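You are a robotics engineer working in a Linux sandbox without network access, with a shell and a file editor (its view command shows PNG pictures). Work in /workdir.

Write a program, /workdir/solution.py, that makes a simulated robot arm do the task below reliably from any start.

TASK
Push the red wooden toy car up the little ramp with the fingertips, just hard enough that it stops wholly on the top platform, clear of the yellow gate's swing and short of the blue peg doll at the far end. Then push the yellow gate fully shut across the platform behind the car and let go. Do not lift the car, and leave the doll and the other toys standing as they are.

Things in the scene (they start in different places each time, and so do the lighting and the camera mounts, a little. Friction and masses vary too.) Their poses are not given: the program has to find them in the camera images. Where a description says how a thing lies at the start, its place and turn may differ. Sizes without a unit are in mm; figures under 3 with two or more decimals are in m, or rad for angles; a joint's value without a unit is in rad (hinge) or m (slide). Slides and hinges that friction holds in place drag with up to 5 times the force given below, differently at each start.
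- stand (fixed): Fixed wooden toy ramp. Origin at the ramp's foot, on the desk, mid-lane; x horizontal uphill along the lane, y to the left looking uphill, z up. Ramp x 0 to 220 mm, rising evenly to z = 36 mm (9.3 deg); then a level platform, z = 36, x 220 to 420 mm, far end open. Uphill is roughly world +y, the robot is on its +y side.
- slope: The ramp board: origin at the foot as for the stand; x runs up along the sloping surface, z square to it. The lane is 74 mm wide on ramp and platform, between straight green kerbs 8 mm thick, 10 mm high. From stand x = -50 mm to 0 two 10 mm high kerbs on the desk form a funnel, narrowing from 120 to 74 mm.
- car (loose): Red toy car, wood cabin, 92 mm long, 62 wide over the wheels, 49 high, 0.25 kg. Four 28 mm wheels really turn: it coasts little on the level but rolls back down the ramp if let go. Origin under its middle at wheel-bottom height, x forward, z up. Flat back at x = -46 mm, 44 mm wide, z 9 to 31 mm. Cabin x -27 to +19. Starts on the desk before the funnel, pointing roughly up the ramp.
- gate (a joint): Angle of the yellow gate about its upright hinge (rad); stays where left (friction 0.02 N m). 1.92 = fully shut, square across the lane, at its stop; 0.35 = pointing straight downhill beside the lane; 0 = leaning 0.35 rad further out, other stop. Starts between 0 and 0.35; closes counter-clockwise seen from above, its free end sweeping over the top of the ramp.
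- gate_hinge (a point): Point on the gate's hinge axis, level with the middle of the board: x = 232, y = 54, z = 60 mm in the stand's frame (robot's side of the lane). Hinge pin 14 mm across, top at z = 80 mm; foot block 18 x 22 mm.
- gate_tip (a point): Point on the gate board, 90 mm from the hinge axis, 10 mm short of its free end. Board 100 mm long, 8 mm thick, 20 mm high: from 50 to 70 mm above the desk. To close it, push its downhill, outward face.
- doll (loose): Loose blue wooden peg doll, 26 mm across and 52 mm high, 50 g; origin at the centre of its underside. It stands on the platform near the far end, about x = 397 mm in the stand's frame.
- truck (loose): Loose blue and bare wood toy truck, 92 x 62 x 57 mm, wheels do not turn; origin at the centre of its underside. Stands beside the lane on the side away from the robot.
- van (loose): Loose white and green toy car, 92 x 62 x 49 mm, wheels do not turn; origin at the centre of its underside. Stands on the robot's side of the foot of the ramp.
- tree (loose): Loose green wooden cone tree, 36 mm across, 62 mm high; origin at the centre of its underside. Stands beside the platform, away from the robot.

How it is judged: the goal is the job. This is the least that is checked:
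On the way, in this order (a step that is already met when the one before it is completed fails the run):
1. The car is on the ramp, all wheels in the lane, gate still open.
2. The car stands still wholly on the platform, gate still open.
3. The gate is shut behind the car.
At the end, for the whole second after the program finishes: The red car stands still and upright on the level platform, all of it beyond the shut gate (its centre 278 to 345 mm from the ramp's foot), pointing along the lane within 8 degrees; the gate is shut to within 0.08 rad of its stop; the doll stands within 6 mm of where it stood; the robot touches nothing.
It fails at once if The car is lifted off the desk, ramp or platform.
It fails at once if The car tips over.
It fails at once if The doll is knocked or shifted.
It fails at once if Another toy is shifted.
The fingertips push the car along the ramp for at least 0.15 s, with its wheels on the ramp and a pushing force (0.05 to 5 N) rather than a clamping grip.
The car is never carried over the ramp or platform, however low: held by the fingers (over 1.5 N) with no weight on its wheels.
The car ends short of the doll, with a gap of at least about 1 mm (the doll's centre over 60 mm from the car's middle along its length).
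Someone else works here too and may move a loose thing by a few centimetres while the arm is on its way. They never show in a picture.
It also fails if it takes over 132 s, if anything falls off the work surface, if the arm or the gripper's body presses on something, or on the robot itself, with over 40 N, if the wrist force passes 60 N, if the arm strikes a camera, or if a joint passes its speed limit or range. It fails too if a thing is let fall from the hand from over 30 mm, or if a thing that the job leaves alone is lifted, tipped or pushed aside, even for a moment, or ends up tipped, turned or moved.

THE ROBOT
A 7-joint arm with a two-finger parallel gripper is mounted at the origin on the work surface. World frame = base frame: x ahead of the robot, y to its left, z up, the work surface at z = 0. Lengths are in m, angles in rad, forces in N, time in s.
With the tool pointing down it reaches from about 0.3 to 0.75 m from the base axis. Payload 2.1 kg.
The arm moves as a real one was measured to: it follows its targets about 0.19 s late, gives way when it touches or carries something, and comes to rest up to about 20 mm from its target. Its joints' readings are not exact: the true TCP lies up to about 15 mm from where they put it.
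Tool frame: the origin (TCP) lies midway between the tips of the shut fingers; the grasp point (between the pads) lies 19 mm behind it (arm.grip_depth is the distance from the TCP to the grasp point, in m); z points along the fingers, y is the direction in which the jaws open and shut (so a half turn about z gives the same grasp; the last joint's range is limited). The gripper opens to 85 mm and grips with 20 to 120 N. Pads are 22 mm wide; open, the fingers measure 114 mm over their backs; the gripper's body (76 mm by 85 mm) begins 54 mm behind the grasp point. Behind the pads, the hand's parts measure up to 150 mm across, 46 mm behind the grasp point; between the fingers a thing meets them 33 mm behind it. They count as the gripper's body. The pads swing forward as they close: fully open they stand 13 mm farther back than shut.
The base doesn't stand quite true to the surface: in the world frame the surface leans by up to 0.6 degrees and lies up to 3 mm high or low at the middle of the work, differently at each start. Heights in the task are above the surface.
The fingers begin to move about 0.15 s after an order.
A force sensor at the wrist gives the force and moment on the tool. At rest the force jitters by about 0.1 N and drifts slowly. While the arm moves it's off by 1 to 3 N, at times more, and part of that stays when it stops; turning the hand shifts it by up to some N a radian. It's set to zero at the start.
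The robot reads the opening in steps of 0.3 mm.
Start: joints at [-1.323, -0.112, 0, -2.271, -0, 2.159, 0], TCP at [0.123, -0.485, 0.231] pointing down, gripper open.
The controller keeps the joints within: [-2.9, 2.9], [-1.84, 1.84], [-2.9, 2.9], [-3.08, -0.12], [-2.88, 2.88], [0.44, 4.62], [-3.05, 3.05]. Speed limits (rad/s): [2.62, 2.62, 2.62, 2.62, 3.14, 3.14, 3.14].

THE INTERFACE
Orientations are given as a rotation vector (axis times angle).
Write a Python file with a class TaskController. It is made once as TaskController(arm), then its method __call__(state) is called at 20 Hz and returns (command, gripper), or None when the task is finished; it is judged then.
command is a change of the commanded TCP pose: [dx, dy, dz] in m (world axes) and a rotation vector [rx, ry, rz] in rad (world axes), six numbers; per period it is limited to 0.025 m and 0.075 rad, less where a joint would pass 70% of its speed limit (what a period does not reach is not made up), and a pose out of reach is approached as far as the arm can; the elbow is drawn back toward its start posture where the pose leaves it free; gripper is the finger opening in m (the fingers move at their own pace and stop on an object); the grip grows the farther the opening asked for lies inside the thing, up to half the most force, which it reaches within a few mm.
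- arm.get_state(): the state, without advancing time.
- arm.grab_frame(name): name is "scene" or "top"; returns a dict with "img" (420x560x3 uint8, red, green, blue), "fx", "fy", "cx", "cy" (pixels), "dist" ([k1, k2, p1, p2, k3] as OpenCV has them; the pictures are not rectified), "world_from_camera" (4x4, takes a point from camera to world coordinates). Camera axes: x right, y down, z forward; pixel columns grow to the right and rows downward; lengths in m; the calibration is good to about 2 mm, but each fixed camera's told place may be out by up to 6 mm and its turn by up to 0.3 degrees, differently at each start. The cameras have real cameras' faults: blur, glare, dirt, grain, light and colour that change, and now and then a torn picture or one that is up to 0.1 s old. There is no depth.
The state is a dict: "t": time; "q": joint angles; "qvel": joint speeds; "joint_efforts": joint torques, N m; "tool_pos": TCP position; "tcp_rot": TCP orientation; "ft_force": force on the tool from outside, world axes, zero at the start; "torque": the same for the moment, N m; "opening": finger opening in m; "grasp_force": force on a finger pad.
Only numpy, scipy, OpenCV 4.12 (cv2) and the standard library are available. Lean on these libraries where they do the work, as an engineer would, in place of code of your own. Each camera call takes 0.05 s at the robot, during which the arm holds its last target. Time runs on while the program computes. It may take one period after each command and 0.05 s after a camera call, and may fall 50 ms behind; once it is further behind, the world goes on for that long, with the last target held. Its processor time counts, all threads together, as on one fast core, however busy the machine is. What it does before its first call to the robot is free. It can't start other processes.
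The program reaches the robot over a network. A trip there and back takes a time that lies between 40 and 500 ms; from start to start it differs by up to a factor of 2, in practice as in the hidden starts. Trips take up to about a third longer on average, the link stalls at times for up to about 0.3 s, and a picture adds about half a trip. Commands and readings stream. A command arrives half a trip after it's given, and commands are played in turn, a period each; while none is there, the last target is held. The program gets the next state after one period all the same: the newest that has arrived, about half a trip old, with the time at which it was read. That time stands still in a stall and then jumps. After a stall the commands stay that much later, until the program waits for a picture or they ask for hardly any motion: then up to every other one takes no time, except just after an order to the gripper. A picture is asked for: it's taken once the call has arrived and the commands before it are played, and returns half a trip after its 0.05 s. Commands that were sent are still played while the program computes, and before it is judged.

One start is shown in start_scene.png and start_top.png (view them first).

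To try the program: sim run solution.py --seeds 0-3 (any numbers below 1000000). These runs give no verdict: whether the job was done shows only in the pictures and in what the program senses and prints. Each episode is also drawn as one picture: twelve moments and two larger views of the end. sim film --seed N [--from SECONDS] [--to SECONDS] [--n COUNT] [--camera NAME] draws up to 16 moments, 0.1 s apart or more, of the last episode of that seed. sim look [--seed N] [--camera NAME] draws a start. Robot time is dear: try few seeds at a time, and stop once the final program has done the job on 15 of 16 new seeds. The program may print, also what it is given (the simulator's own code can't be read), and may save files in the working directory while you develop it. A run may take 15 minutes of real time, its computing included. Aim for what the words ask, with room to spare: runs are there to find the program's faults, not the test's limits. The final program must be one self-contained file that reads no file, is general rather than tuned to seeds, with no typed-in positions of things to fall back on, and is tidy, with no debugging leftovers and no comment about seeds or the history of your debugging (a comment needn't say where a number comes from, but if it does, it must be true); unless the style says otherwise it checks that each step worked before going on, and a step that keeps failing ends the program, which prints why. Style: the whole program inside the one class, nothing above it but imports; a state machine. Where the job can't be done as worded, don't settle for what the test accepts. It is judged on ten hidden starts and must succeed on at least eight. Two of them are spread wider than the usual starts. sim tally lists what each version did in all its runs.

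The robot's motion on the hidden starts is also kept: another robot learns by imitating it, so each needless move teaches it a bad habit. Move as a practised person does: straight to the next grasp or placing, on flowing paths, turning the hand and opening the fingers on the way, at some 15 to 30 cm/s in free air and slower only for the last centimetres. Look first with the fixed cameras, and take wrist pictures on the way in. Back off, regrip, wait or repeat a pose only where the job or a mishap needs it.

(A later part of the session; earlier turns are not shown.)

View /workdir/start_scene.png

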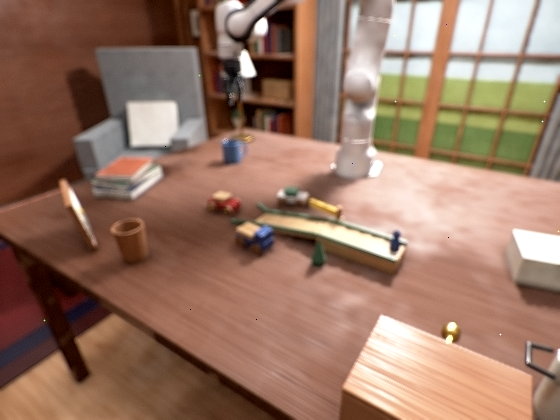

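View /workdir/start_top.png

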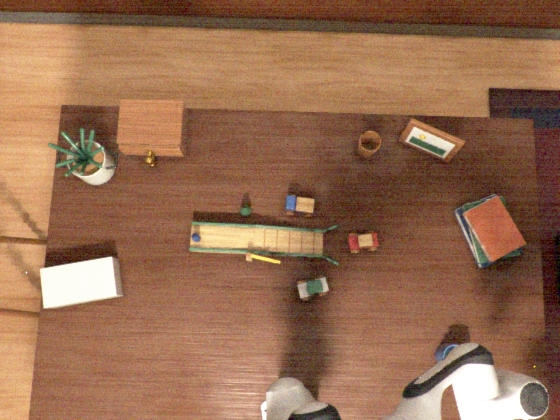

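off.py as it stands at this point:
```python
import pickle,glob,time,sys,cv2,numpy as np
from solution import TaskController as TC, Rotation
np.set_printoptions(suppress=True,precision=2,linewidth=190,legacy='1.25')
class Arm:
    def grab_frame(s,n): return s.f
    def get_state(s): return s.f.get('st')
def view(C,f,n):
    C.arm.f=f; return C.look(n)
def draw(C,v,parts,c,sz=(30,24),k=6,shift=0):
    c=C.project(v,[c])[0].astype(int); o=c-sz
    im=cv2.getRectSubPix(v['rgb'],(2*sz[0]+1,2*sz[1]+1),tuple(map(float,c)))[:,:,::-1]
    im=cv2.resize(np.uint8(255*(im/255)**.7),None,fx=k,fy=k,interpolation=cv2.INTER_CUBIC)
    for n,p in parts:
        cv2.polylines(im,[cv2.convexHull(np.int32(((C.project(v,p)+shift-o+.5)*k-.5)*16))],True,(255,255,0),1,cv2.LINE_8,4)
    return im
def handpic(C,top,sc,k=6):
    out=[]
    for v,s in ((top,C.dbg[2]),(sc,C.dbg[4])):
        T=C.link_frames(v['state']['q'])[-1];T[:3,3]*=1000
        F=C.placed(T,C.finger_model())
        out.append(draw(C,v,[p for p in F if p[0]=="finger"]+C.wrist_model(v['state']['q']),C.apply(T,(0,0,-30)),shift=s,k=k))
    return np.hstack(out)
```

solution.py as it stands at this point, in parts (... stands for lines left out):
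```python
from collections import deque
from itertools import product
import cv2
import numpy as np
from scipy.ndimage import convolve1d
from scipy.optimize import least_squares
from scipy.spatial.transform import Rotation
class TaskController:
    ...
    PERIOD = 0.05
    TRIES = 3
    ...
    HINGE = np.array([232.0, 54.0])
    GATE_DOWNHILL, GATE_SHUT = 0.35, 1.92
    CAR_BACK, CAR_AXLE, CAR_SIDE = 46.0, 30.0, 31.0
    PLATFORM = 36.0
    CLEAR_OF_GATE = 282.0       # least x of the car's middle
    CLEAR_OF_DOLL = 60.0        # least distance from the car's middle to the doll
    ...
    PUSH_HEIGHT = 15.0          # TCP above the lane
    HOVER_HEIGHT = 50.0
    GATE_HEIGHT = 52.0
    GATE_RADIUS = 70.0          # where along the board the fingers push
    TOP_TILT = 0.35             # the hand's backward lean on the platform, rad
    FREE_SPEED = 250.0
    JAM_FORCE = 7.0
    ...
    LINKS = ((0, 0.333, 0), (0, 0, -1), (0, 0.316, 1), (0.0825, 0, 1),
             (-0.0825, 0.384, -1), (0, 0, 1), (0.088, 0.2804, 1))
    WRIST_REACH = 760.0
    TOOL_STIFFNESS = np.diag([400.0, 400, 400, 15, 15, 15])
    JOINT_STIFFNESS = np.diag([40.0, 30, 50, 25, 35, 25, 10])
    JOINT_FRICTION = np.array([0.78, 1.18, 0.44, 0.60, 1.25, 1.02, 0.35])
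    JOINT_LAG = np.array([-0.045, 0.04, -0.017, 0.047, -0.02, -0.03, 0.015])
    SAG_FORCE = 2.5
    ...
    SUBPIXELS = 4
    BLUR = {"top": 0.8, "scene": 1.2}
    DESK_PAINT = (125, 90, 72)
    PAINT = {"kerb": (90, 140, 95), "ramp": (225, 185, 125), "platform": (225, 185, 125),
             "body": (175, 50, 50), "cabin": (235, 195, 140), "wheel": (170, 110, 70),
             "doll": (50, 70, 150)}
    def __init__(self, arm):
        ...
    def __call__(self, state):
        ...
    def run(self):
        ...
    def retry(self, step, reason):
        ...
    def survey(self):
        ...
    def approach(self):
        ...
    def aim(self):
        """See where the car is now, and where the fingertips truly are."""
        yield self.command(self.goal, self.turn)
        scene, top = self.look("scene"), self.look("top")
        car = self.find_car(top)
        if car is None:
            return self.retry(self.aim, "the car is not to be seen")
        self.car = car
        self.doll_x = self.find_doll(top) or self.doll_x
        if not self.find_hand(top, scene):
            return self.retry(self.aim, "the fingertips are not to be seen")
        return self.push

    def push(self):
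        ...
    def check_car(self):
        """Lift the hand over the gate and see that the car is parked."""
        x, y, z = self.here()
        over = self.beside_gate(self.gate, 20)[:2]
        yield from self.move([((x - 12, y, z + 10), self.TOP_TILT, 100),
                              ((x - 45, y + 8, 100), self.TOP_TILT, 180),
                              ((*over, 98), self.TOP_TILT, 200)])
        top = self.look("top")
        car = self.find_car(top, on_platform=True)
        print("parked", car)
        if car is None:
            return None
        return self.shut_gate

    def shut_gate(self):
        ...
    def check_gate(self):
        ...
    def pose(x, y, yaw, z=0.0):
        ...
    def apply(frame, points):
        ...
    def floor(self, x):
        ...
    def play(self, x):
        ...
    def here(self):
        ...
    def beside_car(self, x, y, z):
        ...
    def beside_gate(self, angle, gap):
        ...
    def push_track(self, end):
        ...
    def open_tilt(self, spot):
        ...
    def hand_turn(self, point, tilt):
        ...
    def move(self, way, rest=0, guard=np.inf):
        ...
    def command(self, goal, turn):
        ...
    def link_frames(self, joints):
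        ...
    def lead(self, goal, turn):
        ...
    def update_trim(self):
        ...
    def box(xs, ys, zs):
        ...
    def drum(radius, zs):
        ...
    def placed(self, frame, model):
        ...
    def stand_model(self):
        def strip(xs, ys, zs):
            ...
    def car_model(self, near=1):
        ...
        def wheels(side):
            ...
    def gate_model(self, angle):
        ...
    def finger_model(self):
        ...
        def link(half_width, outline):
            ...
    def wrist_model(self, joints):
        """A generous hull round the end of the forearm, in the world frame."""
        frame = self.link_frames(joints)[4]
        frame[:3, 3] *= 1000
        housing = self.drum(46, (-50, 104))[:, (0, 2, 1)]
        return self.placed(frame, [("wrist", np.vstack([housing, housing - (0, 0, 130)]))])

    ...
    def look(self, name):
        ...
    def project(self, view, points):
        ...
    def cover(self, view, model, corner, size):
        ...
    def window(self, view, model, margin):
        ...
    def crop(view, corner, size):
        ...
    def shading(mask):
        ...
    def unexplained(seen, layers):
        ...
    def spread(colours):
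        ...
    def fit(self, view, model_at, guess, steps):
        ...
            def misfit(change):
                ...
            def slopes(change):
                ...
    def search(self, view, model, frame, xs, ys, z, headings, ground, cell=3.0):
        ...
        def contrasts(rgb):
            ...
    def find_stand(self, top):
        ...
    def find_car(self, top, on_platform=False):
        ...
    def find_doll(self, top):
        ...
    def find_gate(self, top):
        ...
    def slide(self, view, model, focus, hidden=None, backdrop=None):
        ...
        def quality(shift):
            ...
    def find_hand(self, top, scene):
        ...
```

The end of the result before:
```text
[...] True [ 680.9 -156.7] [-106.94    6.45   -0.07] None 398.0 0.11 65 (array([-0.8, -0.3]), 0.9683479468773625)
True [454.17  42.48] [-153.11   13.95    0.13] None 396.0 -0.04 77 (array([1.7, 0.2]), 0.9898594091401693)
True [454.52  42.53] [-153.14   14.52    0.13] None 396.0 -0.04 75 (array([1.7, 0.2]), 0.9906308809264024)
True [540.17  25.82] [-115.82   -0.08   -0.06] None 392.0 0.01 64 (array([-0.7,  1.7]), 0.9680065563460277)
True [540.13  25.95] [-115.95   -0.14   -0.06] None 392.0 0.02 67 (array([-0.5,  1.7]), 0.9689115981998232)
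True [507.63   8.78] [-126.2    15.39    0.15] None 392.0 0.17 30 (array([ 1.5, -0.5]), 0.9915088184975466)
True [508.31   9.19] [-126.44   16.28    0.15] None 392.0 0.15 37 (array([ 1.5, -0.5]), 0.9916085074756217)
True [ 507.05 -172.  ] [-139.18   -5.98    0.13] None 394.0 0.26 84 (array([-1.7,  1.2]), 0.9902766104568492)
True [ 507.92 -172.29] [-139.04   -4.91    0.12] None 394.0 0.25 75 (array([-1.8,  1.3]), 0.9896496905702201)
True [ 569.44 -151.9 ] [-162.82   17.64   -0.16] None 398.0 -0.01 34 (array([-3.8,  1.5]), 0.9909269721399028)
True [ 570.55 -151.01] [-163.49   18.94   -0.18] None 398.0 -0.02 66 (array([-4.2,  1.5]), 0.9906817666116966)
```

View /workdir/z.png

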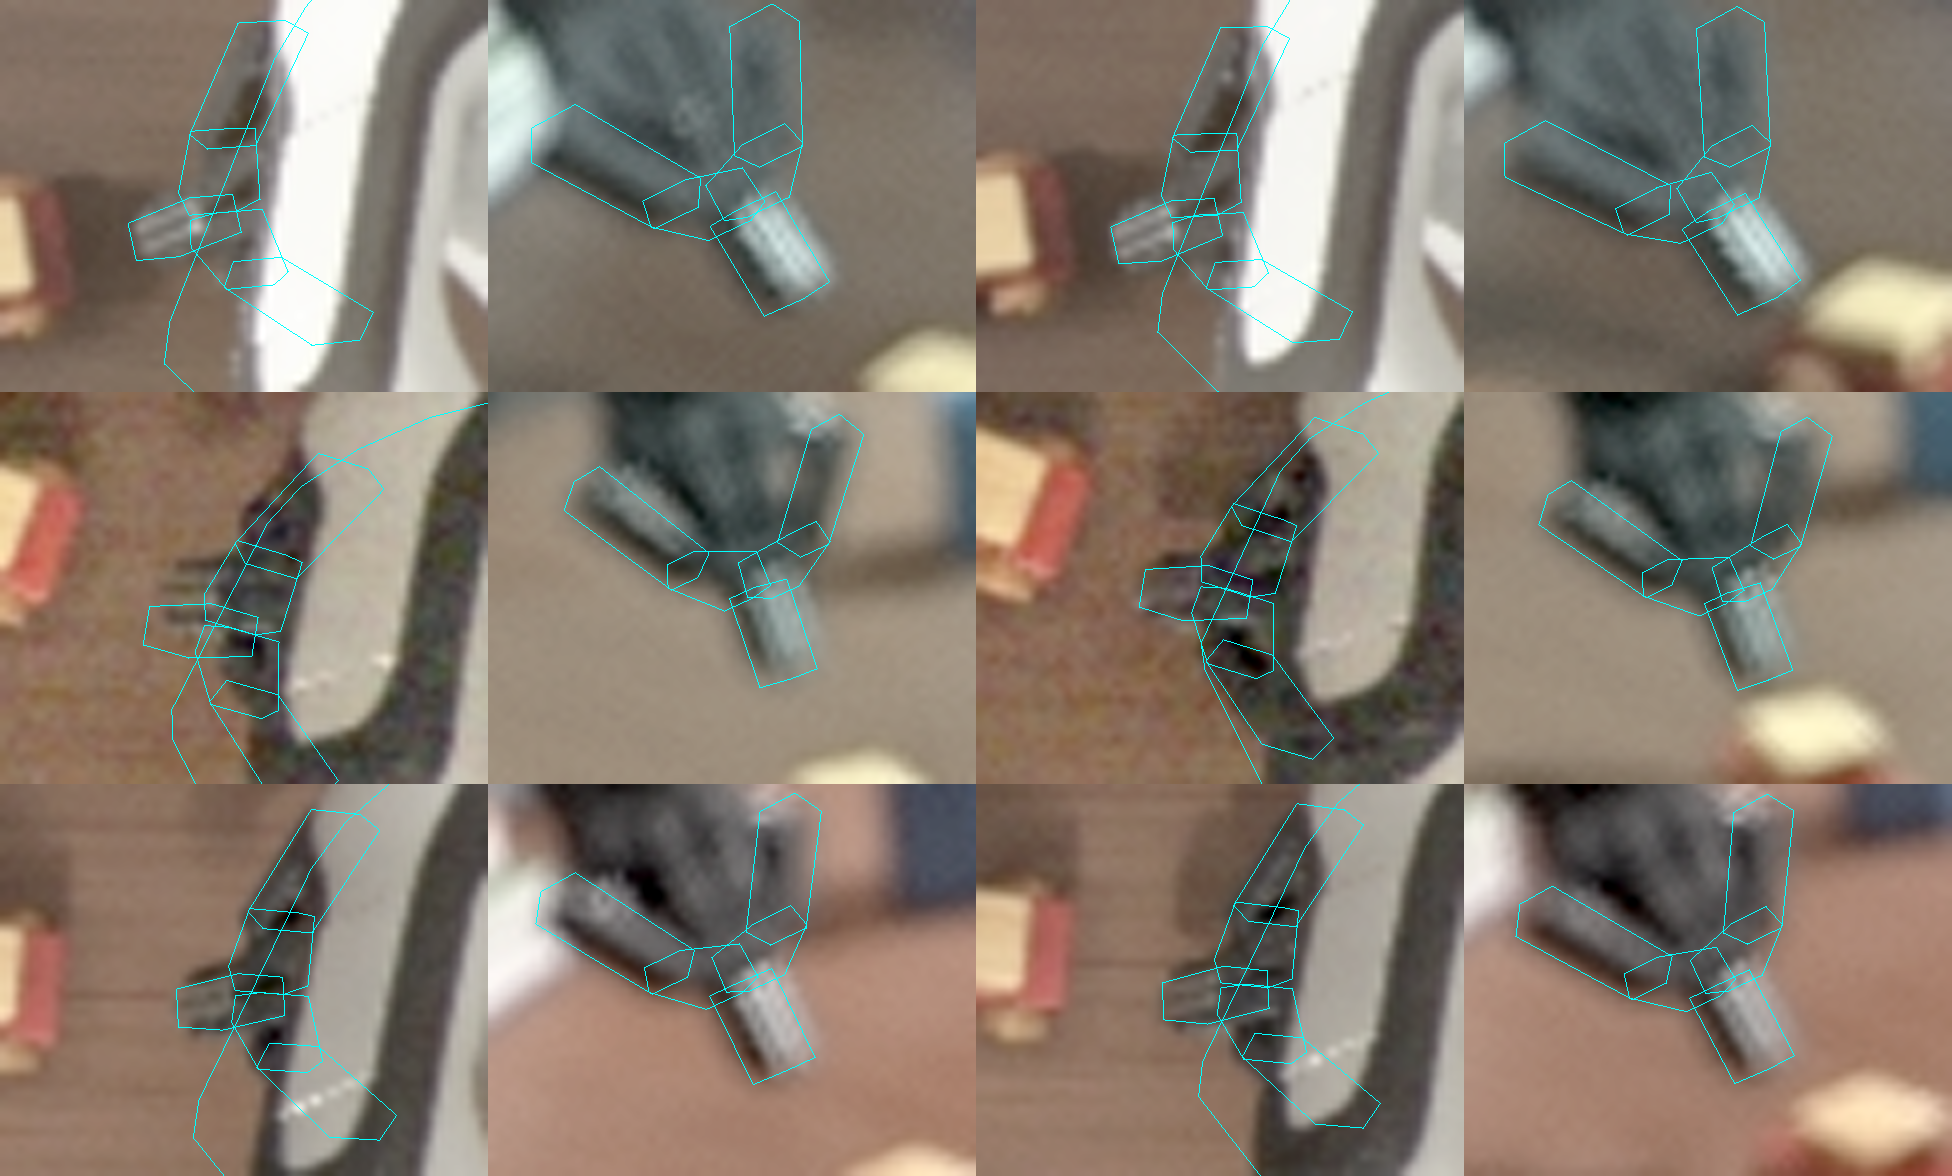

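```bash
cd /workdir; sed -i 's/self.drum(46, (-50, 104))/self.drum(44, (-50, 92))/' solution.py
cat > wrap.txt <<'E'

import pickle,time
Base=TaskController
class Rec:
    def __init__(s,arm,o): s.arm=arm; s.o=o; s.fr=[]
    def get_state(s): return s.arm.get_state()
    def grab_frame(s,n):
        f=dict(s.arm.grab_frame(n)); f['st']=s.arm.get_state(); f['name']=n; f['i']=len(s.o.log); f['step']=s.o.stepname; s.fr.append(f); return f
class TaskController(Base):
    def __init__(s,arm):
        s.log=[]; s.stepname=''
        Base.__init__(s,Rec(arm,s)); np.set_printoptions(suppress=True,precision=2,linewidth=200,legacy='1.25')
        for n in 'survey approach aim line_up push back_out check_car push_on shut_gate check_gate'.split():
            if hasattr(s,n): setattr(s,n,s.wr(n,getattr(s,n)))
        for n in 'find_car find_gate find_hand find_doll'.split(): setattr(s,n,s.pr(n,getattr(s,n)))
    def pr(s,n,f):
        def g(*a,**k):
            r=f(*a,**k); print(' ',n[5:],r if r is None else np.round(r,2),*([s.hand_error,getattr(s,'dbg','')] if n=='find_hand' else []),end=''); return r
        return g
    def wr(s,n,f):
        def g():
            s.stepname=n; print('\n%.1f'%s.state['t'],n,end=' '); return (yield from f())
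        return g
    def __call__(s,st):
        r=Base.__call__(s,st)
        s.log.append((st,s.goal.copy(),s.turn.as_rotvec(),s.sent.copy(),s.trim.copy(),s.hand_error.copy(),s.stepname))
        if r is None:
            pickle.dump((s.log,s.arm.fr,s.stand),open('data/r_SEED.pkl','wb'))
        return r
E
cat > go.sh <<'E'
for s in "$@"; do (cat solution.py; sed "s/SEED/$s/" wrap.txt; cat ${EXTRA:-/dev/null}) > dbg.py; sim run dbg.py --seeds $s | grep -v '^1 run'; done
E
cat > tr.py <<'E'
from off import *
log,fr,S=pickle.load(open('data/r_%s.pkl'%sys.argv[1],'rb'));Si=np.linalg.inv(S);C=TC(None)
for i,(st,g,r,sent,trim,he,n) in enumerate(log):
    if i%int(sys.argv[2])==0 and n not in('survey','approach'):
        p=C.apply(Si,st['tool_pos']*1000+he)
        print(n,'%.2f'%st['t'],C.apply(Si,g+he).round(0),p.round(1),'h %.1f'%(p[2]-C.floor(p[0])),(trim@S[:3,:3]).round(1),(st['ft_force']@S[:3,:3]).round(1))
E
bash go.sh 0 2 7; python3 tr.py 7 4
```

```text
seed 0: stopped at 6.28 s: the program stopped with an error, or used up its computing time (6.28 s, 0.35 s of it while the program computed)
  peaks (forces smoothed over 0.04 s; joint_speed as a share of its limit): {'wrist_N': 1.32, 'joint_speed': 0.18}
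  printed:
    Traceback (most recent call last):
      File "/workdir/dbg.py", line 626, in __call__
        r=Base.__call__(s,st)
      File "/workdir/dbg.py", line 80, in __call__
        return next(self.machine, None)
      File "/workdir/dbg.py", line 88, in run
        step = yield from step()
               ^^^^^^^^^^^^^^^^^
      File "/workdir/dbg.py", line 623, in g
        s.stepname=n; print('\n%.1f'%s.state['t'],n,end=' '); return (yield from f())
                                                                      ^^^^^^^^^^^^^^
      File "/workdir/dbg.py", line 136, in aim
        if not self.find_hand(top, scene):
               ~~~~~~~~~~~~~~^^^^^^^^^^^^
      File "/workdir/dbg.py", line 619, in g
        r=f(*a,**k); print(' ',n[5:],r if r is None else np.round(r,2),*([s.hand_error,getattr(s,'dbg','')] if n=='find_hand' else []),end=''); return r
                                                         ~~~~~~~~^^^^^
    numpy._core._exceptions._UFuncOutputCastingError: Cannot cast ufunc 'multiply' output from dtype('float64') to dtype('bool') with casting rule 'same_kind'
    
    0.0 survey   car [-120.25   14.58    0.09]  gate 0.03  doll 396.0
    0.0 approach 
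    4.5 aim   car [-120.33   14.75    0.09]  doll 396.0
seed 0 drawn, picture: /workdir/pics/film_16_0.png
seed 2: stopped at 6.42 s: the program stopped with an error, or used up its computing time (6.42 s, 0.41 s of it while the program computed)
  peaks (forces smoothed over 0.04 s; joint_speed as a share of its limit): {'wrist_N': 1.12, 'joint_speed': 0.19}
  printed:
    Traceback (most recent call last):
      File "/workdir/dbg.py", line 626, in __call__
        r=Base.__call__(s,st)
      File "/workdir/dbg.py", line 80, in __call__
        return next(self.machine, None)
      File "/workdir/dbg.py", line 88, in run
        step = yield from step()
               ^^^^^^^^^^^^^^^^^
      File "/workdir/dbg.py", line 623, in g
        s.stepname=n; print('\n%.1f'%s.state['t'],n,end=' '); return (yield from f())
                                                                      ^^^^^^^^^^^^^^
      File "/workdir/dbg.py", line 136, in aim
        if not self.find_hand(top, scene):
               ~~~~~~~~~~~~~~^^^^^^^^^^^^
      File "/workdir/dbg.py", line 619, in g
        r=f(*a,**k); print(' ',n[5:],r if r is None else np.round(r,2),*([s.hand_error,getattr(s,'dbg','')] if n=='find_hand' else []),end=''); return r
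                                                         ~~~~~~~~^^^^^
    numpy._core._exceptions._UFuncOutputCastingError: Cannot cast ufunc 'multiply' output from dtype('float64') to dtype('bool') with casting rule 'same_kind'
    
    0.0 survey   car [-134.55   11.23   -0.19]  gate 0.2  doll 394.0
    0.0 approach 
    4.5 aim   car [-134.53   11.18   -0.19]  doll 394.0
seed 2 drawn, picture: /workdir/pics/film_17_2.png
seed 7: stopped at 5.72 s: the program stopped with an error, or used up its computing time (5.72 s, 0.38 s of it while the program computed)
  peaks (forces smoothed over 0.04 s; joint_speed as a share of its limit): {'wrist_N': 1.26, 'joint_speed': 0.18}
  printed:
    Traceback (most recent call last):
      File "/workdir/dbg.py", line 626, in __call__
        r=Base.__call__(s,st)
      File "/workdir/dbg.py", line 80, in __call__
        return next(self.machine, None)
      File "/workdir/dbg.py", line 88, in run
        step = yield from step()
               ^^^^^^^^^^^^^^^^^
      File "/workdir/dbg.py", line 623, in g
        s.stepname=n; print('\n%.1f'%s.state['t'],n,end=' '); return (yield from f())
                                                                      ^^^^^^^^^^^^^^
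      File "/workdir/dbg.py", line 136, in aim
        if not self.find_hand(top, scene):
               ~~~~~~~~~~~~~~^^^^^^^^^^^^
      File "/workdir/dbg.py", line 619, in g
        r=f(*a,**k); print(' ',n[5:],r if r is None else np.round(r,2),*([s.hand_error,getattr(s,'dbg','')] if n=='find_hand' else []),end=''); return r
                                                         ~~~~~~~~^^^^^
    numpy._core._exceptions._UFuncOutputCastingError: Cannot cast ufunc 'multiply' output from dtype('float64') to dtype('bool') with casting rule 'same_kind'
    
    0.0 survey   car [-153.9    14.      0.13]  gate -0.03  doll 396.0
    0.0 approach 
    4.2 aim   car [-153.82   14.11    0.13]  doll 396.0
seed 7 drawn, picture: /workdir/pics/film_18_7.png
Traceback (most recent call last):
  File "/workdir/tr.py", line 2, in <module>
    log,fr,S=pickle.load(open('data/r_%s.pkl'%sys.argv[1],'rb'));Si=np.linalg.inv(S);C=TC(None)
                         ~~~~^^^^^^^^^^^^^^^^^^^^^^^^^^^^^^^^^^
FileNotFoundError: [Errno 2] No such file or directory: 'data/r_7.pkl'
```

```bash
cd /workdir; sed -i 's/r if r is None else np.round(r,2)/round(r,2) if isinstance(r,float) else r/' wrap.txt; bash go.sh 7; python3 tr.py 7 4
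```

```text
seed 7: ran (23.02 s, 0.57 s of it while the program computed)
  peaks (forces smoothed over 0.04 s; joint_speed as a share of its limit): {'wrist_N': 1.59, 'joint_speed': 0.29}
  printed:
    
    0.0 survey   car [-153.9    14.      0.13]  gate -0.03  doll 396.0
    0.0 approach 
    4.2 aim   car [-153.82   14.11    0.13]  doll 396.0  hand True [-2.09  4.47 -0.2 ] [array([1.7, 0.2]), 0.9910298356929359, array([-1.7,  0.8]), 0.8074455184079616, array([3. , 0.3]), 0.9465103294071424, array([-2.09,  4.47, -0.2 ]), array([0.86])]
    4.3 push 
    13.8 check_car   car [300.9   -1.36  -0.02]parked [300.9   -1.36  -0.02]
    
    15.2 shut_gate 
    19.4 check_gate   gate 1.91  car [301.13  -1.6   -0.02]  doll 396.0end 1.9099999999999988 [301.13  -1.6   -0.02] 396.0 396.0
seed 7 drawn, picture: /workdir/pics/film_19_7.png
push 5.77 [-234.    6.   48.] [-234.5    5.5   45. ] h 45.0 [ 0.  -0.3  0.1] [-0.3 -0.   0.3]
push 5.97 [-233.    5.   38.] [-234.5    5.5   45. ] h 45.0 [ 0.2 -0.3  0.1] [-0.2  0.1  0.1]
push 6.17 [-230.    5.   25.] [-234.5    5.4   45. ] h 45.0 [ 0.3 -0.4  0.1] [-0.1  0.1  0.2]
push 6.37 [-222.    6.   18.] [-234.     5.2   45. ] h 45.0 [ 0.3 -0.3  0.1] [ 0.  -0.   0.4]
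push 6.58 [-212.    8.   15.] [-232.1    5.9   39.1] h 39.1 [ 0.1 -0.5  0.1] [-0.2  0.   0.5]
push 6.80 [-201.    9.   15.] [-228.1    6.9   24.8] h 24.8 [-0.2 -0.9  0. ] [-0.7  0.2  0.1]
push 6.98 [-191.   11.   15.] [-222.7    7.8   15.7] h 15.7 [ 0.  -1.3  0.3] [-0.5 -0.   0. ]
push 7.17 [-180.   12.   15.] [-214.2    8.7   13.1] h 13.1 [ 0.2 -1.5  0.9] [-0.2  0.   0.1]
push 7.39 [-169.   13.   15.] [-204.7    8.5   14. ] h 14.0 [ 0.1 -1.3  1.1] [-0.3 -0.1 -0.2]
push 7.55 [-158.   15.   15.] [-197.     8.8   14.7] h 14.7 [ 0.1 -1.   0.9] [-1.   0.2 -0.1]
push 7.78 [-147.   16.   15.] [-183.6   10.1   15.1] h 15.1 [ 0.1 -0.7  0.8] [-0.2 -0.4 -0.5]
push 8.00 [-136.   18.   15.] [-171.6   11.6   15.4] h 15.4 [ 0.  -0.5  0.7] [-0.6  0.   0.3]
push 8.19 [-125.   19.   15.] [-161.4   13.    15.5] h 15.5 [ 0.  -0.4  0.7] [-0.3  0.1 -0.1]
push 8.38 [-114.   20.   15.] [-151.5   14.5   15.5] h 15.5 [ 0.  -0.2  0.6] [-0.5 -0.2 -0.7]
push 8.58 [-103.   20.   15.] [-140.2   16.4   15.4] h 15.4 [-0.  -0.1  0.5] [-0.  -0.3  0.6]
push 8.74 [-92.  18.  15.] [-131.7   17.9   15.4] h 15.4 [-0.   0.   0.5] [-0.6 -0.2 -0.2]
push 8.89 [-81.  17.  15.] [-124.1   19.1   15.6] h 15.6 [-0.   0.   0.4] [-0.7 -0.1 -0.1]
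push 9.13 [-71.  15.  15.] [-111.3   19.6   15.8] h 15.8 [-0.   0.1  0.3] [-0.8 -0.2  0. ]
push 9.39 [-60.  13.  15.] [-97.   18.4  16. ] h 16.0 [-0.   0.2  0.1] [-0.3  0.4  0.1]
push 9.54 [-49.  11.  15.] [-88.7  17.2  15.9] h 15.9 [-0.   0.3 -0. ] [-0.1  0.  -0. ]
push 9.78 [-38.   9.  15.] [-76.   15.   15.7] h 15.7 [ 0.   0.4 -0.1] [-0.5  0.3 -0.1]
push 9.97 [-27.   7.  15.] [-65.3  13.3  15.5] h 15.5 [ 0.   0.5 -0.2] [-0.5  0.  -0.1]
push 10.17 [-14.   5.  15.] [-54.9  11.6  15.3] h 15.3 [ 0.   0.5 -0.2] [-0.7  0.1 -0.1]
push 10.36 [ 2.  3. 16.] [-44.5   9.8  15.1] h 15.1 [ 0.   0.6 -0.2] [-0.6  0.5 -0.1]
push 10.57 [21.  0. 18.] [-33.1   7.8  14.7] h 14.7 [ 0.1  0.7 -0.1] [-0.5  0.2  0.5]
push 10.78 [42. -1. 22.] [-20.4   5.1  14.5] h 14.5 [ 0.1  0.9 -0. ] [-1.   0.5  0.3]
push 10.98 [64. -1. 25.] [-6.8  2.9 14.4] h 14.4 [0.1 1.1 0.1] [-0.5 -0.4  0.3]
push 11.18 [85. -1. 29.] [ 9.6  1.6 15. ] h 13.4 [0.1 1.  0.4] [-0.9  0.7  0.4]
push 11.37 [107.  -0.  33.] [28.1  0.1 18.5] h 13.9 [0.  0.9 0.6] [-0.5  0.3 -1.1]
push 11.37 [129.  -0.  36.] [28.1  0.1 18.5] h 13.9 [0.  0.8 0.7] [-0.5  0.3 -1.1]
push 11.79 [151.   0.  40.] [74.7 -0.8 28.1] h 15.9 [0.1 0.8 0.4] [-0.4 -0.1 -1.1]
push 11.93 [172.  -0.  43.] [83.9 -0.2 30. ] h 16.3 [0.1 0.7 0.1] [-0.6 -0.4 -0.6]
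push 12.17 [193.   0.  47.] [99.8 -0.8 33. ] h 16.7 [ 0.2  0.7 -0.2] [-1.1 -0.3 -0.8]
push 12.34 [209.   0.  49.] [120.7  -0.5  37.1] h 17.3 [ 0.2  0.8 -0.5] [-0.4  0.1 -0.6]
push 12.57 [223.   0.  51.] [148.4  -0.6  41.8] h 17.6 [ 0.3  0.9 -0.9] [-1.  -0.2  0.2]
push 12.77 [234.   0.  51.] [169.8  -0.6  45.1] h 17.4 [ 0.3  1.  -1.2] [-0.4 -0.   0.2]
push 12.89 [242.   0.  51.] [182.9  -0.5  47. ] h 17.1 [ 0.4  1.1 -1.4] [-0.5  0.2  0.7]
push 13.20 [249.   0.  51.] [210.7   0.9  50.1] h 15.7 [ 0.4  0.9 -1.5] [-0.5 -0.3 -0.4]
push 13.39 [253.   0.  51.] [223.7   1.8  50.5] h 14.5 [ 0.4  0.5 -1.3] [-0.8  0.1 -0. ]
push 13.57 [253.   0.  51.] [233.6   2.4  50.2] h 14.2 [ 0.4  0.1 -1. ] [-0.5 -0.3 -0. ]
check_car 13.78 [253.   0.  51.] [242.7   2.8  49.7] h 13.7 [ 0.4 -0.4 -0.8] [-0.4 -0.2  0. ]
check_car 13.97 [248.   0.  56.] [249.3   3.   49.4] h 13.4 [ 0.4 -0.8 -0.6] [-0.1 -0.3 -0.3]
check_car 14.17 [230.   3.  74.] [253.3   3.4  49.2] h 13.2 [ 0.4 -0.8 -0.5] [-0.6 -0.2  0.2]
check_car 14.38 [210.  15.  95.] [253.8   3.3  49.1] h 13.1 [ 0.4 -0.8 -0.5] [-0.6  0.  -0.2]
check_car 14.52 [197.  48.  99.] [253.7   2.9  49.1] h 13.1 [ 0.4 -0.8 -0.5] [-0.4  0.3 -0.1]
check_car 14.78 [187.  86.  99.] [250.3  -2.   54.7] h 18.7 [ 0.3 -0.6 -0.6] [ 0.4  0.2 -0.7]
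check_car 14.95 [181. 110.  98.] [239.3  -4.2  71. ] h 35.0 [ 0.2 -0.4 -0.7] [ 0.2 -0.3  0.1]
shut_gate 15.15 [180. 113.  98.] [216.    4.4  94.4] h 59.0 [ 0.2 -0.4 -0.7] [ 0.3 -1.4  0.9]
shut_gate 16.15 [180. 112.  89.] [180.8 114.9  99.2] h 69.6 [ 0.2 -0.4 -0.7] [ 0.  -0.1  0.2]
shut_gate 16.35 [179. 111.  66.] [180.6 114.7  99.2] h 69.6 [ 0.2 -0.4 -0.7] [-0.   0.1 -0.4]
shut_gate 16.55 [177. 105.  53.] [180.7 114.7  99.2] h 69.6 [ 0.2 -0.4 -0.7] [ 0.3 -0.3 -0.2]
shut_gate 16.76 [172.  94.  52.] [182.8 115.2  93.4] h 63.5 [-0.1 -0.8 -0.7] [ 0.  -0.3  0.4]
shut_gate 16.95 [167.  82.  52.] [181.8 118.6  70.8] h 41.1 [-0.7 -1.7 -0.7] [0.2 0.5 0.3]
shut_gate 17.11 [162.  66.  52.] [178.3 117.4  53.5] h 24.3 [-0.5 -3.6 -0.2] [ 0.4  0.5 -1.1]
shut_gate 17.28 [161.  48.  52.] [175.4 104.2  48.7] h 20.0 [-0.4 -4.3  0.3] [-0.7 -0.5 -0.2]
shut_gate 17.56 [165.  29.  52.] [168.8  83.5  51.5] h 23.9 [-0.8 -4.1  0.4] [ 0.4  0.9 -0.9]
shut_gate 17.77 [175.  12.  52.] [165.3  66.5  53.4] h 26.3 [-1.4 -3.9  0. ] [ 1.   1.  -0.9]
shut_gate 17.92 [188.  -2.  52.] [164.5  53.   54.6] h 27.7 [-2.  -3.9 -0.6] [ 0.9  0.8 -0.5]
shut_gate 18.12 [201. -10.  52.] [165.2  32.4  55.9] h 28.8 [-2.1 -3.9 -1.2] [ 0.1  1.1 -0.2]
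shut_gate 18.37 [211. -14.  52.] [172.9   9.2  55.8] h 27.6 [-1.5 -3.5 -1.8] [-0.3  1.4  0.2]
shut_gate 18.54 [219. -16.  52.] [182.1  -3.6  55. ] h 25.2 [-0.8 -2.8 -2.3] [-0.1  1.   0.7]
shut_gate 18.75 [225. -16.  52.] [191.7 -14.8  53.1] h 21.7 [-0.  -1.6 -2.3] [-0.9  0.4  0.4]
shut_gate 18.96 [227. -16.  52.] [202.5 -19.8  51.7] h 18.5 [ 0.6 -0.3 -2.1] [-1.1 -0.1  0.3]
shut_gate 19.13 [227. -16.  52.] [210.4 -21.1  51. ] h 16.5 [ 0.9  0.6 -1.8] [-1.1 -1.4 -0.2]
shut_gate 19.34 [227. -16.  52.] [218.1 -20.4  50.1] h 14.4 [ 0.9  0.9 -1.5] [-0.7 -0.8  0.2]
check_gate 19.55 [223. -16.  53.] [223.1 -18.2  49.5] h 13.5 [ 0.9  0.9 -1.1] [-0.9 -0.9 -0.4]
check_gate 19.75 [206. -15.  56.] [224.5 -17.1  49.5] h 13.5 [ 0.9  0.5 -0.8] [-1.1 -0.8 -0.4]
check_gate 19.95 [176.  -4.  72.] [225.4 -16.5  49.6] h 13.6 [ 0.9  0.4 -0.7] [-1.  -0.7 -0.2]
check_gate 20.18 [139.  15.  97.] [225.2 -16.6  49.7] h 13.7 [ 0.9  0.4 -0.7] [ 0.4 -0.3  0.1]
check_gate 20.36 [103.  33. 121.] [216.  -17.2  52.2] h 16.9 [ 1.   0.6 -0.4] [ 1.   0.2 -0.5]
check_gate 20.56 [ 90.  40. 130.] [191.  -12.1  63. ] h 31.8 [ 1.   0.7 -0.4] [ 0.2  0.1 -0.6]
check_gate 20.76 [ 90.  40. 130.] [155.5   1.6  88.7] h 63.3 [ 1.   0.7 -0.4] [-0.3 -0.4 -0.1]
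```

View /workdir/pics/film_19_7.png

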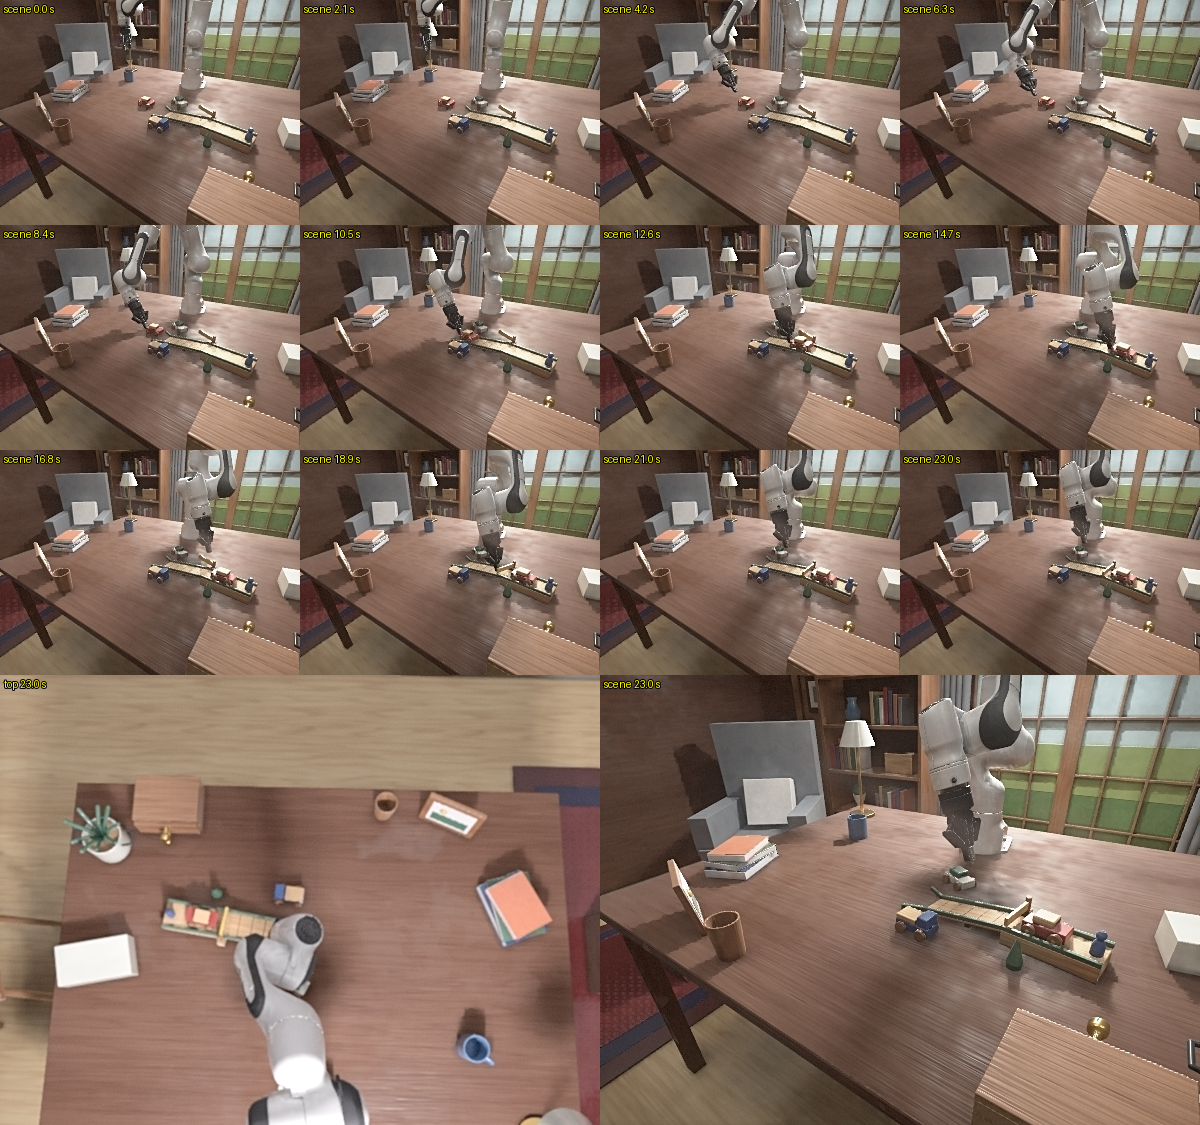

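```bash
cd /workdir; python3 - <<'E'
s=open('solution.py').read()
s=s.replace("""        print("parked", car)
        if car is None:
            return None
""","""        if car is None:
            return None
        self.hand_error = self.hand_error + np.clip(car[0] - 56 - x, -20, 5) * self.stand[:3, 0]
""")
open('solution.py','w').write(s)
E
cat > ex1.txt <<'E'
    def check_car(s):
        for i in range(6): yield s.command(s.goal,s.turn)
        s.look('scene')
        r=yield from Base.check_car(s)
        s.look('scene')
        return r
E
EXTRA=ex1.txt bash go.sh 0 5 6 9 11 12 13 14
```

```text
seed 0: ran (24.81 s, 0.61 s of it while the program computed)
  peaks (forces smoothed over 0.04 s; joint_speed as a share of its limit): {'wrist_N': 4.01, 'joint_speed': 0.27}
  printed:
    
    0.0 survey   car [-120.25   14.58    0.09]  gate 0.03  doll 396.0
    0.0 approach 
    4.5 aim   car [-120.33   14.75    0.09]  doll 396.0  hand True [-4.45  3.87 -4.06] [array([-0.5, -0.8]), 0.9788776206641225, array([-1.2,  1.5]), 0.8550481789855776, array([1.8, 0.3]), 0.9192347240711778, array([-4.45,  3.87, -4.06]), array([1.36])]
    4.7 push 
    13.7 check_car   car [305.3   -2.3   -0.02]
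    16.1 shut_gate 
    21.0 check_gate   gate 1.95  car [305.18  -2.37  -0.01]  doll 396.0end 1.9499999999999988 [305.18  -2.37  -0.01] 396.0 396.0
seed 0 drawn, picture: /workdir/pics/film_20_0.png
seed 5: ran (24.79 s, 0.88 s of it while the program computed)
  peaks (forces smoothed over 0.04 s; joint_speed as a share of its limit): {'wrist_N': 8.81, 'joint_speed': 0.31}
  printed:
    
    0.0 survey   car [-169.79    1.39   -0.19]  gate 0.13  doll 392.0
    0.0 approach 
    4.8 aim   car [-169.59    1.69   -0.2 ]  doll 392.0  hand True [  2.83 -12.67  -0.71] [array([-2.5,  0.5]), 0.9824225022691083, array([ 9.7, -7. ]), 0.7788304082538046, array([1.7, 1.5]), 0.8936989829320585, array([  2.83, -12.67,  -0.71]), array([532.36])]
    4.8 push 
    14.6 check_car   car [324.29  11.82  -0.01]
    16.9 shut_gate 
    21.3 check_gate   gate 1.91  car [324.12  11.85  -0.01]  doll 390.0end 1.9099999999999988 [324.12  11.85  -0.01] 390.0 392.0
seed 5 drawn, picture: /workdir/pics/film_21_5.png
seed 6: ran (24.23 s, 0.74 s of it while the program computed)
  peaks (forces smoothed over 0.04 s; joint_speed as a share of its limit): {'wrist_N': 5.5, 'joint_speed': 0.3}
  printed:
    
    0.0 survey   car [-107.2     6.64   -0.06]  gate 0.12  doll 398.0
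    0.0 approach 
    4.9 aim   car [-107.23    7.14   -0.04]  doll 398.0  hand True [-1.67 -4.51 -8.09] [array([-1.2,  0.3]), 0.9597600303935576, array([ 2.7, -0.7]), 0.8589406268140374, array([1. , 2.8]), 0.6263074740413443, array([-1.67, -4.51, -8.09]), array([51.6])]
    4.9 push 
    13.5 check_car   car [320.81  -2.57   0.01]
    15.9 shut_gate 
    20.6 check_gate   gate 1.95  car [320.58  -2.59   0.02]  doll 398.0end 1.9499999999999988 [320.58  -2.59   0.02] 398.0 398.0
seed 6 drawn, picture: /workdir/pics/film_22_6.png
seed 9: ran (25.66 s, 0.74 s of it while the program computed)
  peaks (forces smoothed over 0.04 s; joint_speed as a share of its limit): {'wrist_N': 6.6, 'joint_speed': 0.24}
  printed:
    
    0.0 survey   car [-126.33   15.94    0.15]  gate 0.15  doll 392.0
    0.0 approach 
    4.9 aim   car [-126.39   16.22    0.14]  doll 392.0  hand True [-1.28 10.49 -4.43] [array([ 1.5, -0.5]), 0.9930596882242727, array([-3.5,  0.5]), 0.860677572745846, array([4.7, 1.7]), 0.9234755464832664, array([-1.28, 10.49, -4.43]), array([2.08])]
    5.0 push 
    14.3 check_car   car [300.92  -0.31   0.  ]
    16.9 shut_gate 
    21.7 check_gate   gate 1.92  car [301.24  -0.53  -0.01]  doll 392.0end 1.919999999999999 [301.24  -0.53  -0.01] 392.0 392.0
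seed 9 drawn, picture: /workdir/pics/film_23_9.png
seed 11: ran (24.86 s, 0.65 s of it while the program computed)
  peaks (forces smoothed over 0.04 s; joint_speed as a share of its limit): {'wrist_N': 3.43, 'joint_speed': 0.27}
  printed:
    
    0.0 survey   car [-164.21   17.6    -0.16]  gate -0.03  doll 396.0
    0.0 approach 
    4.2 aim   car [-163.59   17.49   -0.17]  doll 396.0  hand True [-12.3    7.9   -3.18] [array([-4.3,  1.3]), 0.9848438269973938, array([-2.5,  4. ]), 0.9033811776112809, array([0.5, 1.5]), 0.9439550416771828, array([-12.3 ,   7.9 ,  -3.18]), array([3.2])]
    4.2 push 
    14.0 check_car   car [308.18   1.3   -0.01]
    16.4 shut_gate 
    21.2 check_gate   gate 1.92  car [308.07   1.01  -0.02]  doll 396.0end 1.919999999999999 [308.07   1.01  -0.02] 396.0 396.0
seed 11 drawn, picture: /workdir/pics/film_24_11.png
seed 12: ran (23.89 s, 0.63 s of it while the program computed)
  peaks (forces smoothed over 0.04 s; joint_speed as a share of its limit): {'wrist_N': 2.88, 'joint_speed': 0.28}
  printed:
    
    0.0 survey   car [-149.56   -1.88   -0.18]  gate 0.19  doll 398.0
    0.0 approach 
    4.5 aim   car [-149.46   -1.61   -0.19]  doll 398.0  hand True [-4.92 15.54 -7.86] [array([-1.5,  0.2]), 0.9897892123946751, array([-5.5,  2. ]), 0.8425314495651066, array([3.7, 3.3]), 0.9560085955690864, array([-4.92, 15.54, -7.86]), array([5.15])]
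    4.6 push 
    13.8 check_car   car [309.15  12.39  -0.  ]
    16.0 shut_gate 
    20.4 check_gate   gate 1.94  car [309.45  12.34  -0.  ]  doll 398.0end 1.939999999999999 [309.45  12.34  -0.  ] 398.0 398.0
seed 12 drawn, picture: /workdir/pics/film_25_12.png
seed 13: ran (26.24 s, 0.64 s of it while the program computed)
  peaks (forces smoothed over 0.04 s; joint_speed as a share of its limit): {'wrist_N': 3.78, 'joint_speed': 0.3}
  printed:
    
    0.0 survey   car [-168.91   18.85   -0.22]  gate 0.19  doll 398.0
    0.0 approach 
    4.9 aim   car [-169.02   18.86   -0.22]  doll 398.0  hand True [ 2.39 13.69 -3.92] [array([ 1.7, -1.3]), 0.9893284614966086, array([-4.5, -0.7]), 0.8282690215153791, array([4.7, 1.3]), 0.9159838267110703, array([ 2.39, 13.69, -3.92]), array([3.59])]
    5.0 push 
    15.0 check_car   car [308.93   0.34  -0.02]
    17.6 shut_gate 
    22.3 check_gate   gate 1.94  car [308.65   0.27  -0.  ]  doll 398.0end 1.939999999999999 [308.65   0.27  -0.  ] 398.0 398.0
seed 13 drawn, picture: /workdir/pics/film_26_13.png
seed 14: ran (25.73 s, 0.69 s of it while the program computed)
  peaks (forces smoothed over 0.04 s; joint_speed as a share of its limit): {'wrist_N': 4.16, 'joint_speed': 0.24}
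  printed:
    
    0.0 survey   car [-130.56    7.56    0.05]  gate 0.27  doll 394.0
    0.0 approach 
    4.9 aim   car [-130.49    7.42    0.06]  doll 394.0  hand True [-2.62 12.78 -1.67] [array([0.3, 1.3]), 0.9649789841309643, array([-4.7,  1.3]), 0.9089369225333577, array([3.5, 2.5]), 0.9270320906488454, array([-2.62, 12.78, -1.67]), array([5.1])]
    5.0 push 
    14.5 check_car   car [304.49  12.66  -0.  ]
    17.0 shut_gate 
    21.8 check_gate   gate 1.93  car [304.43  12.72  -0.01]  doll 394.0end 1.9299999999999988 [304.43  12.72  -0.01] 394.0 394.0
seed 14 drawn, picture: /workdir/pics/film_27_14.png
```

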